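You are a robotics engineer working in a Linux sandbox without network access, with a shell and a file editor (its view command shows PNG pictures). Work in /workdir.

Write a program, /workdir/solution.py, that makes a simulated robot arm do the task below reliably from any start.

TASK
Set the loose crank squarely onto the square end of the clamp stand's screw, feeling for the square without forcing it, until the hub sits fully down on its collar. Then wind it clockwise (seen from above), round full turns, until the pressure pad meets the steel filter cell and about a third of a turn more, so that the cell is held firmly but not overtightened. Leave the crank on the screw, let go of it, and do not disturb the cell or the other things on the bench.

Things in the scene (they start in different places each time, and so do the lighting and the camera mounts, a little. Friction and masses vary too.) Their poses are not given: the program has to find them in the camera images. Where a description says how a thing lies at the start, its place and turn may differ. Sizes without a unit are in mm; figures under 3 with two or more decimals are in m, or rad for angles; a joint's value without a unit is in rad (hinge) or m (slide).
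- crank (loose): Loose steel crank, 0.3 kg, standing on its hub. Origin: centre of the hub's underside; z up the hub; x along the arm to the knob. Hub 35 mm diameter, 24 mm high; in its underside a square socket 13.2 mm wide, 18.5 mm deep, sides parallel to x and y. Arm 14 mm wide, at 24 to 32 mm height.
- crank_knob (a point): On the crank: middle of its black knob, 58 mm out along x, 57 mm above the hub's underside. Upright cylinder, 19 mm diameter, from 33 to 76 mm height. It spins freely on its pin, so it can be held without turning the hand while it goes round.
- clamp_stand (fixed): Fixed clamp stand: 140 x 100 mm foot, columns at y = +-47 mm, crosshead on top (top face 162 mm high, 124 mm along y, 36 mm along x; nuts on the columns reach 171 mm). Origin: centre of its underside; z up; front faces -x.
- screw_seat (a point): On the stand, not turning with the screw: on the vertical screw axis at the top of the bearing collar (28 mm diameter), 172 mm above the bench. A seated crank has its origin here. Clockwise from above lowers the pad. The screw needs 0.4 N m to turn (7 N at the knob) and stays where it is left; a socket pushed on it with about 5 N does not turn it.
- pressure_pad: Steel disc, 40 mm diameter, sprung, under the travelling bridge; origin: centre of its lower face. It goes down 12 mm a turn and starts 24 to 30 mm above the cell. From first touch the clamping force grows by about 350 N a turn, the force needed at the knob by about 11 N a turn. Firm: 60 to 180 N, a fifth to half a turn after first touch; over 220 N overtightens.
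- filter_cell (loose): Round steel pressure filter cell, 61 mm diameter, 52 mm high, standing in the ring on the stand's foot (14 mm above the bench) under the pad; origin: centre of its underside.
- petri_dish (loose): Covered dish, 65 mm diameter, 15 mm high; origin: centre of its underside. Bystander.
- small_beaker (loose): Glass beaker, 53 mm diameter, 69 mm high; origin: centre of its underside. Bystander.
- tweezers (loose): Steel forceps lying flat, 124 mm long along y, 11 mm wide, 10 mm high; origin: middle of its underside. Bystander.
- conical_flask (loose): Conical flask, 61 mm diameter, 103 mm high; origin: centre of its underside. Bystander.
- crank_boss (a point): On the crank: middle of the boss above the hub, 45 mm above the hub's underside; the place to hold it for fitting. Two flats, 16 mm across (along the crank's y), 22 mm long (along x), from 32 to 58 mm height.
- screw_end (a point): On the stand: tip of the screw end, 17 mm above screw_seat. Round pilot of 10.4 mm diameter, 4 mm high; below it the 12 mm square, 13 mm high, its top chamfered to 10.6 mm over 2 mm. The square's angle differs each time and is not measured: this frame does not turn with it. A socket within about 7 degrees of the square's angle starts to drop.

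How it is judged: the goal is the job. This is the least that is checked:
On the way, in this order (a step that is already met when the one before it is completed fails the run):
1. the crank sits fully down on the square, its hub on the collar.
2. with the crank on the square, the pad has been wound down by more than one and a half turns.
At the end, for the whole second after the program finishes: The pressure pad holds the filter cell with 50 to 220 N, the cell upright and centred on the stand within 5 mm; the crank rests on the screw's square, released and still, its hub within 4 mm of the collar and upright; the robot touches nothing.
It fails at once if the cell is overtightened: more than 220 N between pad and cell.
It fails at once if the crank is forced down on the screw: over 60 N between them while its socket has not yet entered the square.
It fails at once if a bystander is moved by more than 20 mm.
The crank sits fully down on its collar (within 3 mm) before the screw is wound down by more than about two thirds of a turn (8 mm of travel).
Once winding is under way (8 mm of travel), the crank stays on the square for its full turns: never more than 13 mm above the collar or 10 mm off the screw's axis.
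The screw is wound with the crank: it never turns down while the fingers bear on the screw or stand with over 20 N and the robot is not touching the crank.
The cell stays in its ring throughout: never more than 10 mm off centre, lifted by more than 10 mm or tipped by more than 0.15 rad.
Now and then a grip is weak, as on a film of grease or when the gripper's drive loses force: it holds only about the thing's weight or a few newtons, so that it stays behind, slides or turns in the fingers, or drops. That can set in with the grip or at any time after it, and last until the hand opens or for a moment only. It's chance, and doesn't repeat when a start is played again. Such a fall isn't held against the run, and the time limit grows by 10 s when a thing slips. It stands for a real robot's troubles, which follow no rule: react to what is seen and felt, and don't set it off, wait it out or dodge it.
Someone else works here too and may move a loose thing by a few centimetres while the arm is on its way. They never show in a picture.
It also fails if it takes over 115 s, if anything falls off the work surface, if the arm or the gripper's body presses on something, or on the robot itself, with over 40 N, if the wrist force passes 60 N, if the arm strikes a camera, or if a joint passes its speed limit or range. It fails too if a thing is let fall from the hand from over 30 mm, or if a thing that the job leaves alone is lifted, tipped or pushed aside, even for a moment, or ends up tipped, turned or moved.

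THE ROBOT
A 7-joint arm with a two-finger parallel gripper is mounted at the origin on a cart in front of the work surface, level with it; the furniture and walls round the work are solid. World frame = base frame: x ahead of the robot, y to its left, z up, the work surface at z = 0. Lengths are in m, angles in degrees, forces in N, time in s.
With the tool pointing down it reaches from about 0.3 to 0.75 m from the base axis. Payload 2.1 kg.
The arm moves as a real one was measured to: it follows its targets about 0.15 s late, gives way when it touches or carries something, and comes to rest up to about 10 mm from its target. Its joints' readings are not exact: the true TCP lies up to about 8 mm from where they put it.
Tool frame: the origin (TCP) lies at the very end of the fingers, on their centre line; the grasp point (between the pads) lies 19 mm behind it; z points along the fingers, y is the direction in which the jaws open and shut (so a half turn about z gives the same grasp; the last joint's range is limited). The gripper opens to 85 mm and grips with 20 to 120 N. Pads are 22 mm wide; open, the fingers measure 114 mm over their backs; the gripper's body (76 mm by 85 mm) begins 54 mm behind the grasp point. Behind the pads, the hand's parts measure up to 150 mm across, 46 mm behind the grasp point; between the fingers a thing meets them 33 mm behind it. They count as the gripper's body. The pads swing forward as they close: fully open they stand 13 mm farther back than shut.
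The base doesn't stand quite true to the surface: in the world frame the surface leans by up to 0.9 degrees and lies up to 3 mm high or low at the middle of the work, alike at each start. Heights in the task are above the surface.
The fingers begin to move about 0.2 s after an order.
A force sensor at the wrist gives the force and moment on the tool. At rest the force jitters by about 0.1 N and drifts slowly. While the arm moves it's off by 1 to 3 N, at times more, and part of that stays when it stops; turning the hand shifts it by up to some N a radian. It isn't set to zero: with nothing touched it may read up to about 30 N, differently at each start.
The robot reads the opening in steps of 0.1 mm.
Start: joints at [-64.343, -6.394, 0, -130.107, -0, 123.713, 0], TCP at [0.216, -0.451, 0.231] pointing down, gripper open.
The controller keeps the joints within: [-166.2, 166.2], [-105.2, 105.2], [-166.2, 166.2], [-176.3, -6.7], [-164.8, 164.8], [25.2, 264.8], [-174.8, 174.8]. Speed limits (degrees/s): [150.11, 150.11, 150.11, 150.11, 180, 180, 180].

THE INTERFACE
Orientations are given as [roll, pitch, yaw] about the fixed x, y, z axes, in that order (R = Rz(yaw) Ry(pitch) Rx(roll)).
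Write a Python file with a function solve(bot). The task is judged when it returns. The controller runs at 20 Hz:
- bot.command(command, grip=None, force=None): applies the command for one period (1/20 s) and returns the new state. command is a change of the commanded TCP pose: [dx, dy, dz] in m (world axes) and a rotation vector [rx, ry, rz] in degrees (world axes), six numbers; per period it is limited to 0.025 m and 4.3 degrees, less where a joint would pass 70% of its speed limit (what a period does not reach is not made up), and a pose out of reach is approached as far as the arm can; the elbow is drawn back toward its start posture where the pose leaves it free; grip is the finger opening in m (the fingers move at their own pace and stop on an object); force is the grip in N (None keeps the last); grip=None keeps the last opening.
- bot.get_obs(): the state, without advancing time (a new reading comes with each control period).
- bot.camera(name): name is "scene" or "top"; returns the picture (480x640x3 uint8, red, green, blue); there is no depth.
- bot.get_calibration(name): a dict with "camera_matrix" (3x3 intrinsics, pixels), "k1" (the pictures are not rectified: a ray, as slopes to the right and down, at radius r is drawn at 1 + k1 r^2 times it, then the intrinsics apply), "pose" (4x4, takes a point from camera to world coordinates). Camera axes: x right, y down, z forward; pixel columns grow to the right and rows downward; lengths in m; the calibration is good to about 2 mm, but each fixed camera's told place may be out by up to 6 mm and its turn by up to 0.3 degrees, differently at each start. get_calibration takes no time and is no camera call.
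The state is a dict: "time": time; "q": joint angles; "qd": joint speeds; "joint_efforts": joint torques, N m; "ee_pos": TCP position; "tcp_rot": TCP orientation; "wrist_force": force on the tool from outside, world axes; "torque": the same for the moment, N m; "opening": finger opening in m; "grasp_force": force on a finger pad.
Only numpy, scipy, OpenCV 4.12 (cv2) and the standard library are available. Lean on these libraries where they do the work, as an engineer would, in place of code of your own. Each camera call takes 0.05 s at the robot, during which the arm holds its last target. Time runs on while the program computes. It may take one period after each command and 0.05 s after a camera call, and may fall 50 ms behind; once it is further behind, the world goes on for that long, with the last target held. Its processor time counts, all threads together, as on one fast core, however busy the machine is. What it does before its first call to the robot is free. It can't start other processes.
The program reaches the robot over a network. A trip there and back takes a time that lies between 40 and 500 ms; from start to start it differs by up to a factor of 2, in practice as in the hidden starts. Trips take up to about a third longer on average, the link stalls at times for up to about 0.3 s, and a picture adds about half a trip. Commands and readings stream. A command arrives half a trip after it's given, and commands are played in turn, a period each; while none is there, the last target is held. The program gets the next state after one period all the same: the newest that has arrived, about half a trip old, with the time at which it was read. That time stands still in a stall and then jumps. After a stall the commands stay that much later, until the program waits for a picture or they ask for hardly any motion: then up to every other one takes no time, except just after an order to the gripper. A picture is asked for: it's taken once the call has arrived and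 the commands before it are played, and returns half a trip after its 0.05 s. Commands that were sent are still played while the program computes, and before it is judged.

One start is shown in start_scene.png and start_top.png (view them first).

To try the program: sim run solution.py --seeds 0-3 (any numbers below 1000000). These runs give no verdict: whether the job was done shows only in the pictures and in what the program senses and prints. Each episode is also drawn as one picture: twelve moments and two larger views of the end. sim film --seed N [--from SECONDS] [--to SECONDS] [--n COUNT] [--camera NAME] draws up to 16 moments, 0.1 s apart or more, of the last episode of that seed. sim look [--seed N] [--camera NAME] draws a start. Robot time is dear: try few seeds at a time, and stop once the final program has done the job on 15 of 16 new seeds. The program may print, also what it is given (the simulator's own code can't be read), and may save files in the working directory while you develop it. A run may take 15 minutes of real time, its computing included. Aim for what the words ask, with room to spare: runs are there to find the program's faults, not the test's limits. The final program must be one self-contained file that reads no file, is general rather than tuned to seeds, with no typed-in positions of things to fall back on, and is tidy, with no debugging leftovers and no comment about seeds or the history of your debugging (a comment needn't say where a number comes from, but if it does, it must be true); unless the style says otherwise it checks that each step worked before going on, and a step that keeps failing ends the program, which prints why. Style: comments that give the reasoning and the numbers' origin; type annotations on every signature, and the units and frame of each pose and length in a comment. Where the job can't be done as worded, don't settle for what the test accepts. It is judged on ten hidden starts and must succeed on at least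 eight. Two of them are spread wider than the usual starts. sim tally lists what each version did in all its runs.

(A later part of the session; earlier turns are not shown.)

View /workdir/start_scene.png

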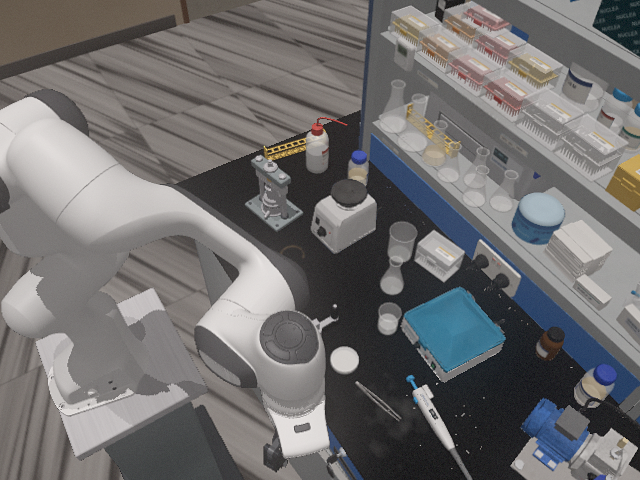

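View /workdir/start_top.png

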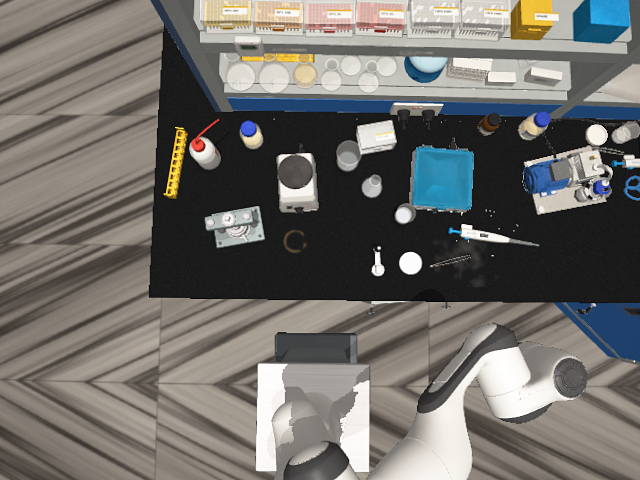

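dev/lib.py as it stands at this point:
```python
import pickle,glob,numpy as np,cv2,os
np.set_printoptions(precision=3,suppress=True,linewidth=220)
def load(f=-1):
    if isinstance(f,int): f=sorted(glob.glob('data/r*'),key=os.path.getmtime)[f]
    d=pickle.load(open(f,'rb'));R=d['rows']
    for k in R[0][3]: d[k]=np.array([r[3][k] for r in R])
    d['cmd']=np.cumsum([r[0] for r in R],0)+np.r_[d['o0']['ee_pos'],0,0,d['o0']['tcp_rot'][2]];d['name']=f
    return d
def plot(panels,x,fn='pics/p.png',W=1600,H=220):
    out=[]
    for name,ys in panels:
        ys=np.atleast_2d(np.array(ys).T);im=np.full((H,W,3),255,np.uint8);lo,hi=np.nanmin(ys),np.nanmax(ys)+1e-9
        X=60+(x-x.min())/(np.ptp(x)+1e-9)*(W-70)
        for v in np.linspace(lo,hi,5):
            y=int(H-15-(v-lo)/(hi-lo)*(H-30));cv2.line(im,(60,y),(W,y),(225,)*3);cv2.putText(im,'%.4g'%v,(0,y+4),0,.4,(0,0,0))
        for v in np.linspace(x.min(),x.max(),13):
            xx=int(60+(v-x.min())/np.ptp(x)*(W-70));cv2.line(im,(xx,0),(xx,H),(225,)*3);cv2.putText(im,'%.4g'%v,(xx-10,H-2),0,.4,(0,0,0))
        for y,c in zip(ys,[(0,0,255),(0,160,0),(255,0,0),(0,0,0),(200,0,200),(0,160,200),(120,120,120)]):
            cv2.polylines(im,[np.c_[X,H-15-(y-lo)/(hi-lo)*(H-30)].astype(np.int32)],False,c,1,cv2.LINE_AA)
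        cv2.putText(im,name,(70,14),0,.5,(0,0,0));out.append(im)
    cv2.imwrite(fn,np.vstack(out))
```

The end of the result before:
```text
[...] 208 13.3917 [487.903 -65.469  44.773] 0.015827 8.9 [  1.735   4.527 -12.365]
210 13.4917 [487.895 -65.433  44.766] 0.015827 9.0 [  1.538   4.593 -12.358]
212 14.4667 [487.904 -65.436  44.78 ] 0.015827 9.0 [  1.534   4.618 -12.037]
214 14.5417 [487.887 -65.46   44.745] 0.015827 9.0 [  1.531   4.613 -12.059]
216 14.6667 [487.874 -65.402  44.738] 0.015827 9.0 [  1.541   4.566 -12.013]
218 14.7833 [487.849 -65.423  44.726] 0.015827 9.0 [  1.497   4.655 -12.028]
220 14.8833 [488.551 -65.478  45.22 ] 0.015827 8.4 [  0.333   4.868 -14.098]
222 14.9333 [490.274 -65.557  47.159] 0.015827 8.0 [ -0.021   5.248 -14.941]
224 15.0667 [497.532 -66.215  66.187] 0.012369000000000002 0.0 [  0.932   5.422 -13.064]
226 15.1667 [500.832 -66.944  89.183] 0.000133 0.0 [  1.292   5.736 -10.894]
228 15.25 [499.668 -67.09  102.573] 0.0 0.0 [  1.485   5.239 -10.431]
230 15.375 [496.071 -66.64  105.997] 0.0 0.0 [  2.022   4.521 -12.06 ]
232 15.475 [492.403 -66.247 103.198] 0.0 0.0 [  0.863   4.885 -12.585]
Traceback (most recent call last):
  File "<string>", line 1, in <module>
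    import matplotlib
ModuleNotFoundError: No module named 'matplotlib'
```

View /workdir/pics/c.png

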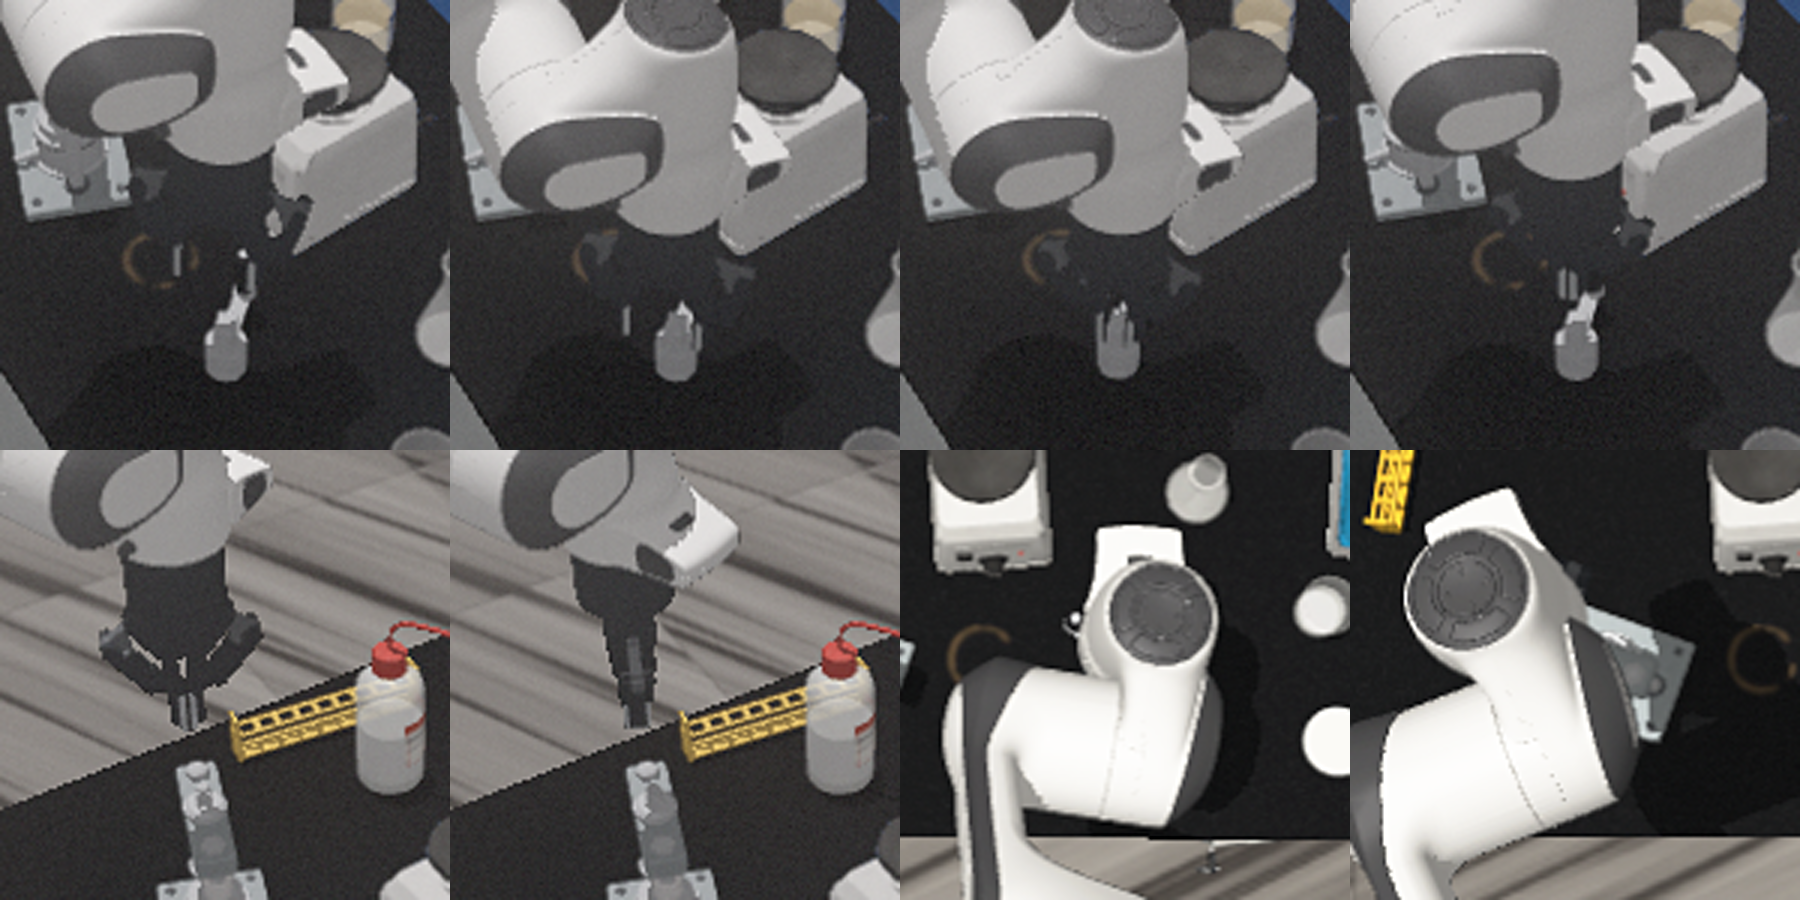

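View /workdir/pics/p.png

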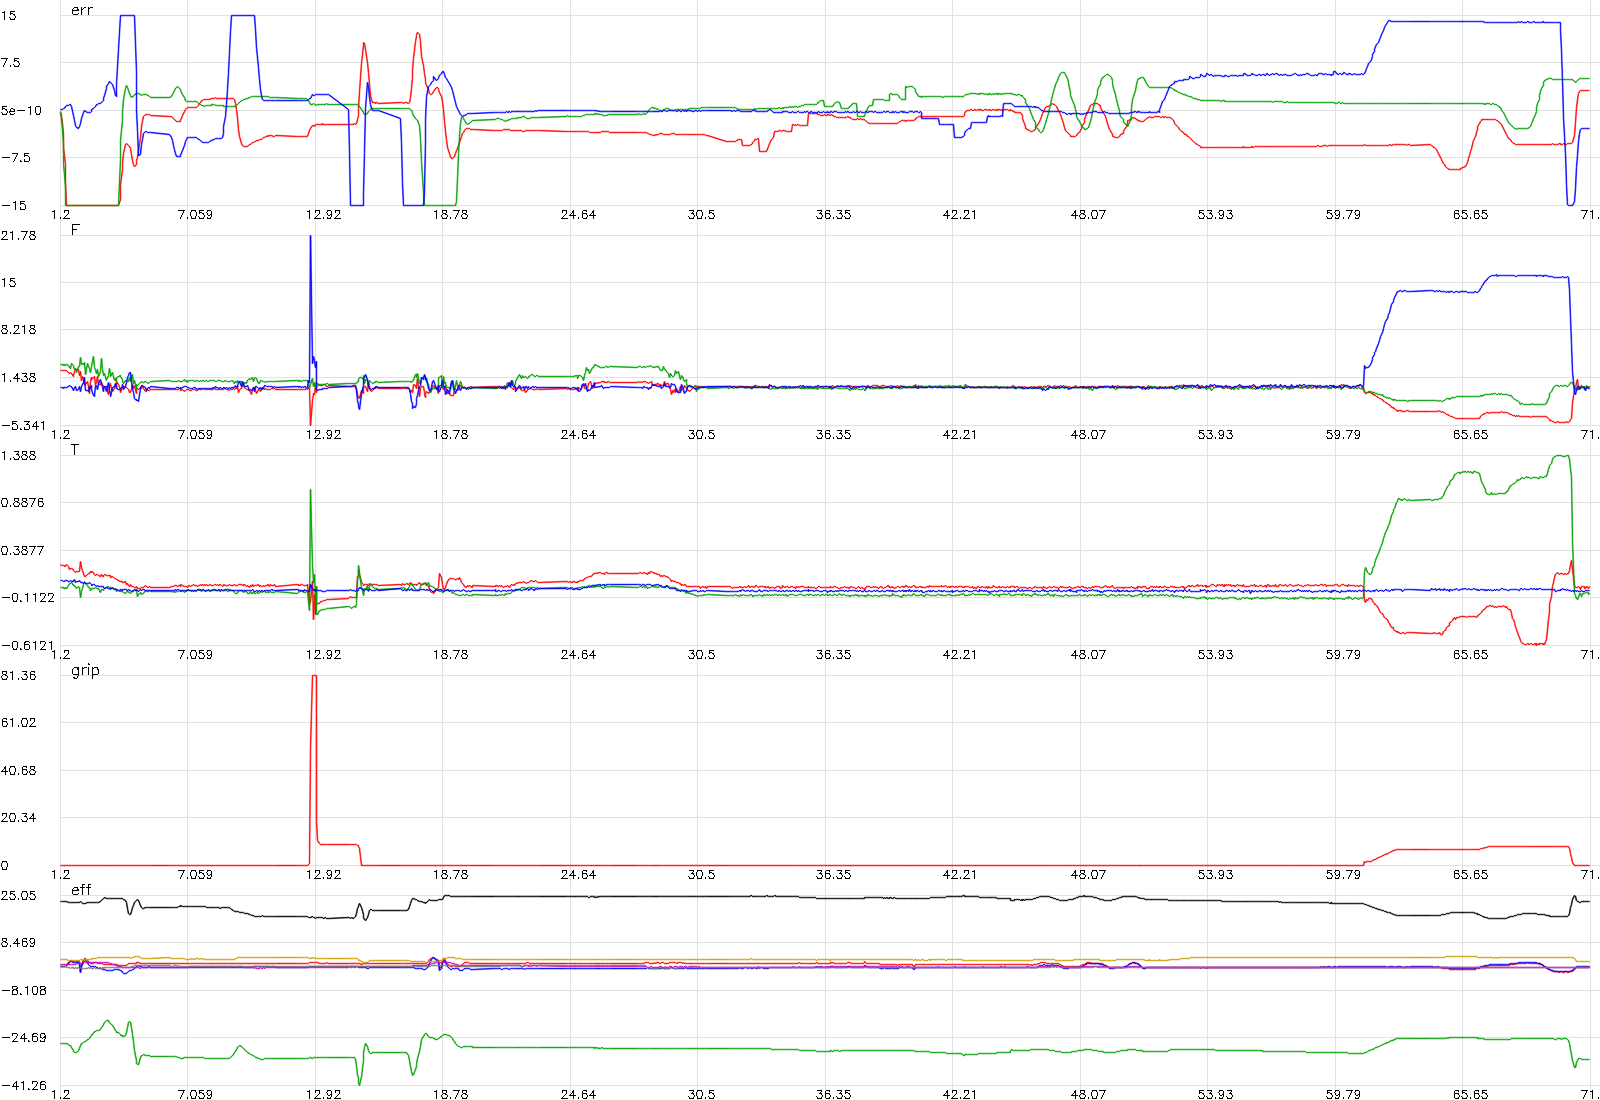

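```bash
cd /workdir; cat >> dev/lib.py <<'E'
from scipy.spatial.transform import Rotation as Ro
DH=[(0,.333,0),(0,0,-1),(0,.316,1),(.0825,0,1),(-.0825,.384,-1),(0,0,1),(.088,0,1)]
def fk(q,L=.107+.17):
    T=np.eye(4);Z=[];O=[]
    for (a,dd,al),t in zip(DH,q):
        ca,sa=np.cos(al*np.pi/2),np.sin(al*np.pi/2);c,s=np.cos(t),np.sin(t)
        T=T@np.array([[c,-s,0,a],[s*ca,c*ca,-sa,-dd*sa],[s*sa,c*sa,ca,dd*ca],[0,0,0,1]]);Z.append(T[:3,2]);O.append(T[:3,3])
    p=T[:3,3]+L*T[:3,2];Z=np.array(Z)
    return p,T[:3,:3],np.vstack([np.cross(Z,p-np.array(O)).T,Z.T])
E
cat > dev/a1.py <<'E'
import sys;sys.path.insert(0,'dev')
from lib import *
d=load();t=d['time'];q=np.radians(d['q'])
for i in(0,300,900):
    p,R,J=fk(q[i],0);print((d['ee_pos'][i]-p)@R*1000,Ro.from_matrix(R).as_euler('xyz',degrees=True),d['tcp_rot'][i],d['q'][i])
L=((d['ee_pos'][i]-p)@R)[2]
qt=np.radians(d['o0']['q']);q0=qt.copy();Q=[]
for c in d['cmd']:
    Rt=Ro.from_euler('xyz',[180,0,c[5]],degrees=True).as_matrix()
    for k in range(3):
        p,R,J=fk(qt,L);e=np.r_[c[:3]-p,Ro.from_matrix(Rt@R.T).as_rotvec()];Ji=np.linalg.pinv(J)
        qt=qt+Ji@e+(np.eye(7)-Ji@J)@(q0-qt)*.03
    Q.append(qt)
Q=np.array(Q);Qd=np.vstack([Q[:1].repeat(4,0),Q[:-4]])
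e=np.degrees(Qd-q).clip(-1.5,1.5)
plot([('e2,4,6',e[:,[1,3,5]]),('e1,3,5,7',e[:,[0,2,4,6]]),('q246',np.degrees(q-q[700])[:,[1,3,5]].clip(-3,3)),('q1357',np.degrees(q-q[700])[:,[0,2,4,6]].clip(-1,1)),('eff',(d['joint_efforts']-d['joint_efforts'][700]).clip(-4,4))],t)
E
python3 dev/a1.py
```

View /workdir/pics/p.png

```text
[  0.   -0.  280.4] [-180.       0.016  -64.337] [-180.       0.016  -64.337] [ -64.339   -6.433    0.002 -130.154    0.001  123.705   -0.001]
[  0.   -0.  280.4] [-179.858   -0.143   69.09 ] [-179.858   -0.143   69.09 ] [  10.013   -3.177   12.706 -122.002    1.028  118.895  -46.886]
[  0.   -0.  280.4] [-178.683    0.18    68.102] [-178.683    0.18    68.102] [  23.199   -1.895   -0.125 -122.149    0.916  119.191  -45.48 ]
```

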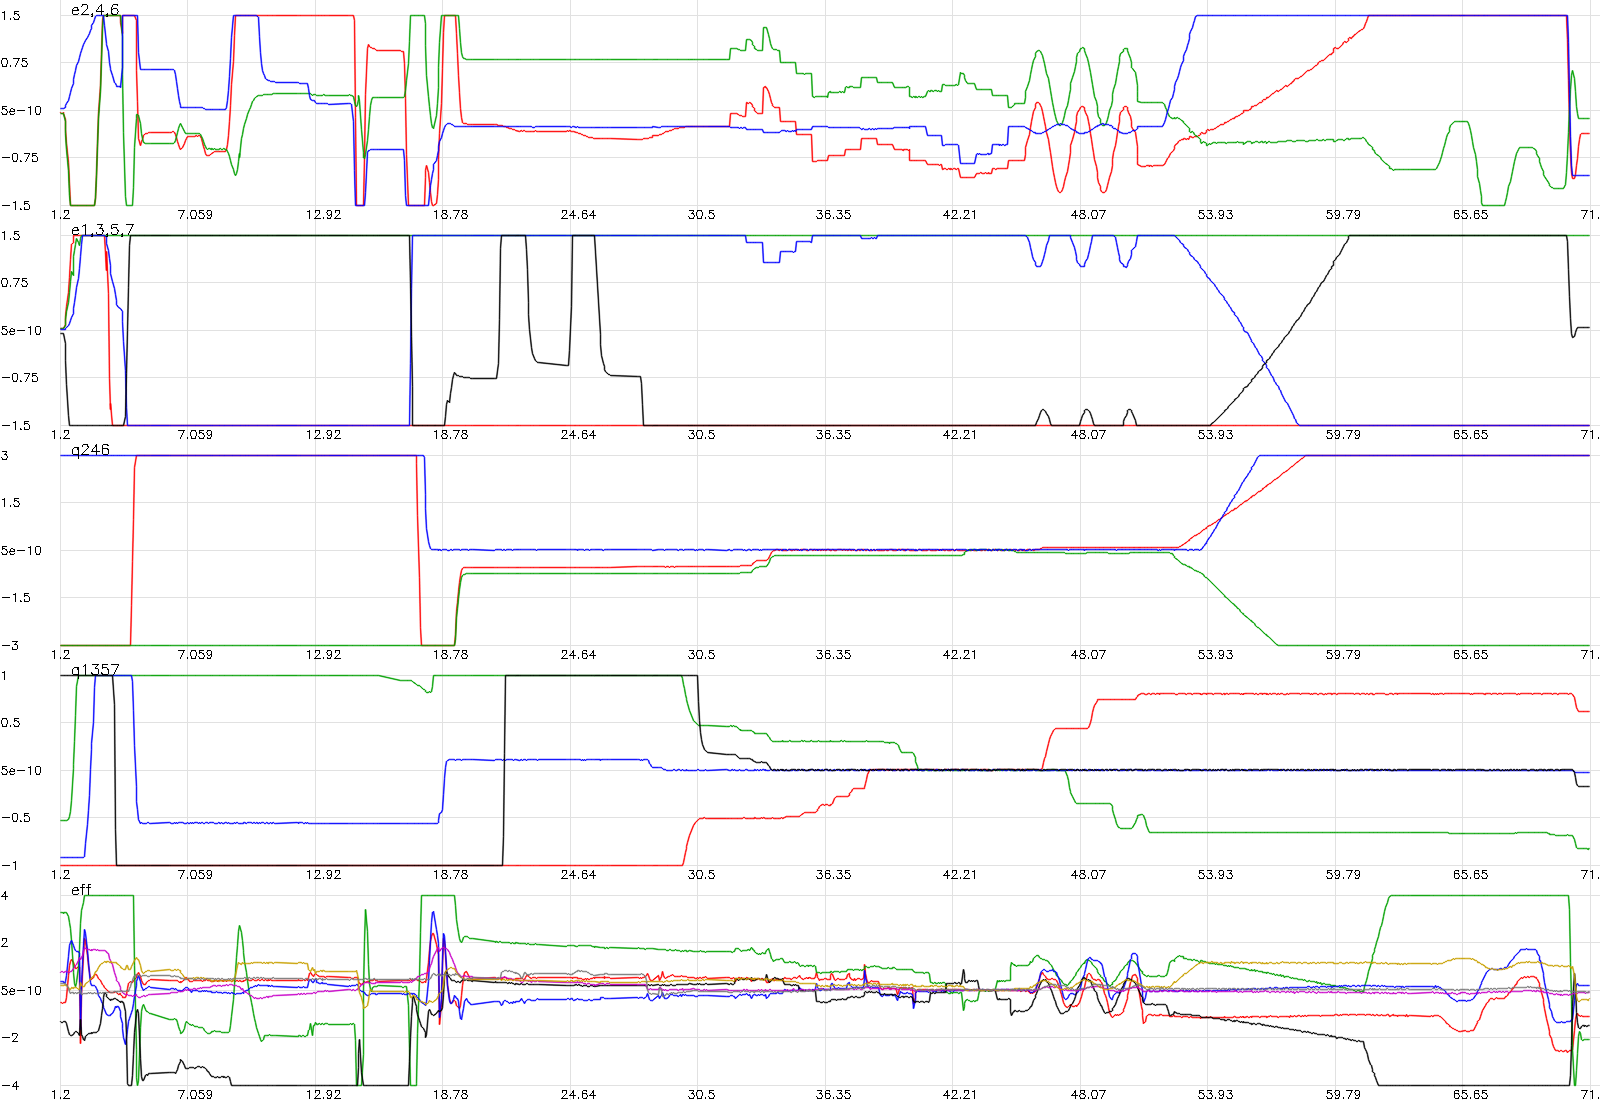

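```bash
cd /workdir; cat > dev/a1.py <<'E'
import sys;sys.path.insert(0,'dev')
from lib import *
d=load();t=d['time'];q=np.radians(d['q']);L=.2804
E=[];DQ=[];JS=[]
C=np.vstack([d['cmd'][:1].repeat(4,0),d['cmd'][:-4]])
for c,qq in zip(C,q):
    Rt=Ro.from_euler('xyz',[180,0,c[5]],degrees=True).as_matrix()
    p,R,J=fk(qq,L);e=np.r_[c[:3]-p,Ro.from_matrix(Rt@R.T).as_rotvec()];E.append(e);JS.append(J);DQ.append(np.linalg.pinv(J)@e)
E=np.array(E);DQ=np.array(DQ);JS=np.array(JS);tau=d['joint_efforts']
ix=lambda x:np.searchsorted(t,x)
Kq=np.diag([40,30,50,25,35,25,10])
for a,b in[(63.1,65.5),(65.5,67),(67,68.5),(68.5,70),(60.5,63.1),(40.8,42.3),(34,36.2)]:
    a,b=ix(a),ix(b);m=lambda x,i:x[i-4:i].mean(0)
    de=m(E,b)-m(E,a);dq=m(DQ,b)-m(DQ,a);J=fk(q[b],.107)[2]
    print('de',de*1000,'\n tau',m(tau,b)-m(tau,a))
    for k in(400,750):print('  ',k,Kq@dq+J.T@np.diag([k]*3+[15]*3)@J@dq)
    J=JS[b];print('   tcp400',Kq@dq+J.T@np.diag([400]*3+[15]*3)@J@dq)
T=np.array([Kq@dq+(lambda J:J.T@np.diag([400]*3+[15]*3)@J@dq)(fk(qq,.107)[2]) for dq,qq in zip(DQ,q)]).clip(-2,2)
plot([('tau246',T[:,[1,3,5]]),('tau1357',T[:,[0,2,4,6]]),('qd246',d['qd'][:,[1,3,5]].clip(-2,2)),('qd1357',d['qd'][:,[0,2,4,6]].clip(-2,2)),('q1,3',d['q'][:,[0,2]])],t)
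E
python3 dev/a1.py
```

View /workdir/pics/p.png

```text
de [ 3.895  0.05  -0.025 -0.076  0.253  0.126] 
 tau [-0.628  0.336 -0.592  1.094 -0.044  0.22  -0.036]
   400 [-0.373  0.361 -0.382  0.729 -0.018  0.079 -0.031]
   750 [-0.65   0.404 -0.658  1.086 -0.034  0.218 -0.031]
   tcp400 [-0.373  0.11  -0.385  0.973 -0.097  0.328 -0.031]
de [-7.887  0.06   0.128  0.072 -0.234  0.037] 
 tau [ 1.308 -0.72   1.313 -2.108  0.082 -0.431  0.061]
   400 [ 0.795 -0.731  0.814 -1.438  0.037 -0.174  0.058]
   750 [ 1.382 -0.831  1.399 -2.138  0.071 -0.448  0.058]
   tcp400 [ 0.797 -0.23   0.823 -1.934  0.206 -0.675  0.058]
de [ 3.957  3.879 -0.007 -0.12   0.285 -0.175] 
 tau [0.9   0.499 0.842 1.476 0.031 0.276 0.048]
   400 [0.503 0.506 0.515 1.046 0.027 0.115 0.043]
   750 [0.877 0.563 0.888 1.562 0.05  0.312 0.043]
   tcp400 [0.496 0.147 0.513 1.398 0.141 0.47  0.043]
de [-0.091 -7.776  0.001  0.044  0.01   0.405] 
 tau [-2.993 -0.303 -3.009 -0.873 -0.138 -0.148 -0.143]
   400 [-1.785 -0.299 -1.827 -0.629 -0.09  -0.077 -0.145]
   750 [-3.11  -0.332 -3.148 -0.939 -0.169 -0.19  -0.145]
   tcp400 [-1.772 -0.081 -1.831 -0.845 -0.483 -0.289 -0.145]
de [-0.115  0.034 -9.853 -0.323  1.285  0.227] 
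 tau [-0.032  5.101 -0.042 -4.185 -0.007 -0.047  0.   ]
   400 [ 0.004  2.56  -0.    -1.963  0.013  0.215 -0.005]
   750 [ 0.004  4.401 -0.    -3.457  0.012 -0.075 -0.005]
   tcp400 [ 0.007  2.544  0.002 -1.976  0.007  0.217 -0.005]
de [-0.011  0.008  1.996 -0.017  0.016  0.042] 
 tau [ 0.007 -0.849  0.033  0.776  0.004  0.008 -0.012]
   400 [ 0.004 -0.478  0.003  0.451 -0.001 -0.055 -0.   ]
   750 [ 0.006 -0.85   0.006  0.775 -0.     0.006 -0.   ]
   tcp400 [ 0.003 -0.478  0.003  0.45   0.002 -0.056 -0.   ]
de [-3.778 -1.044  0.112  0.05  -0.155 -1.996] 
 tau [ 0.016 -0.551  0.187 -0.935  0.055 -0.246  0.088]
   400 [ 0.094 -0.534  0.103 -0.658  0.031 -0.111  0.057]
   750 [ 0.188 -0.693  0.198 -0.94   0.04  -0.254  0.057]
   tcp400 [ 0.097 -0.263  0.105 -0.926  0.06  -0.38   0.057]
```

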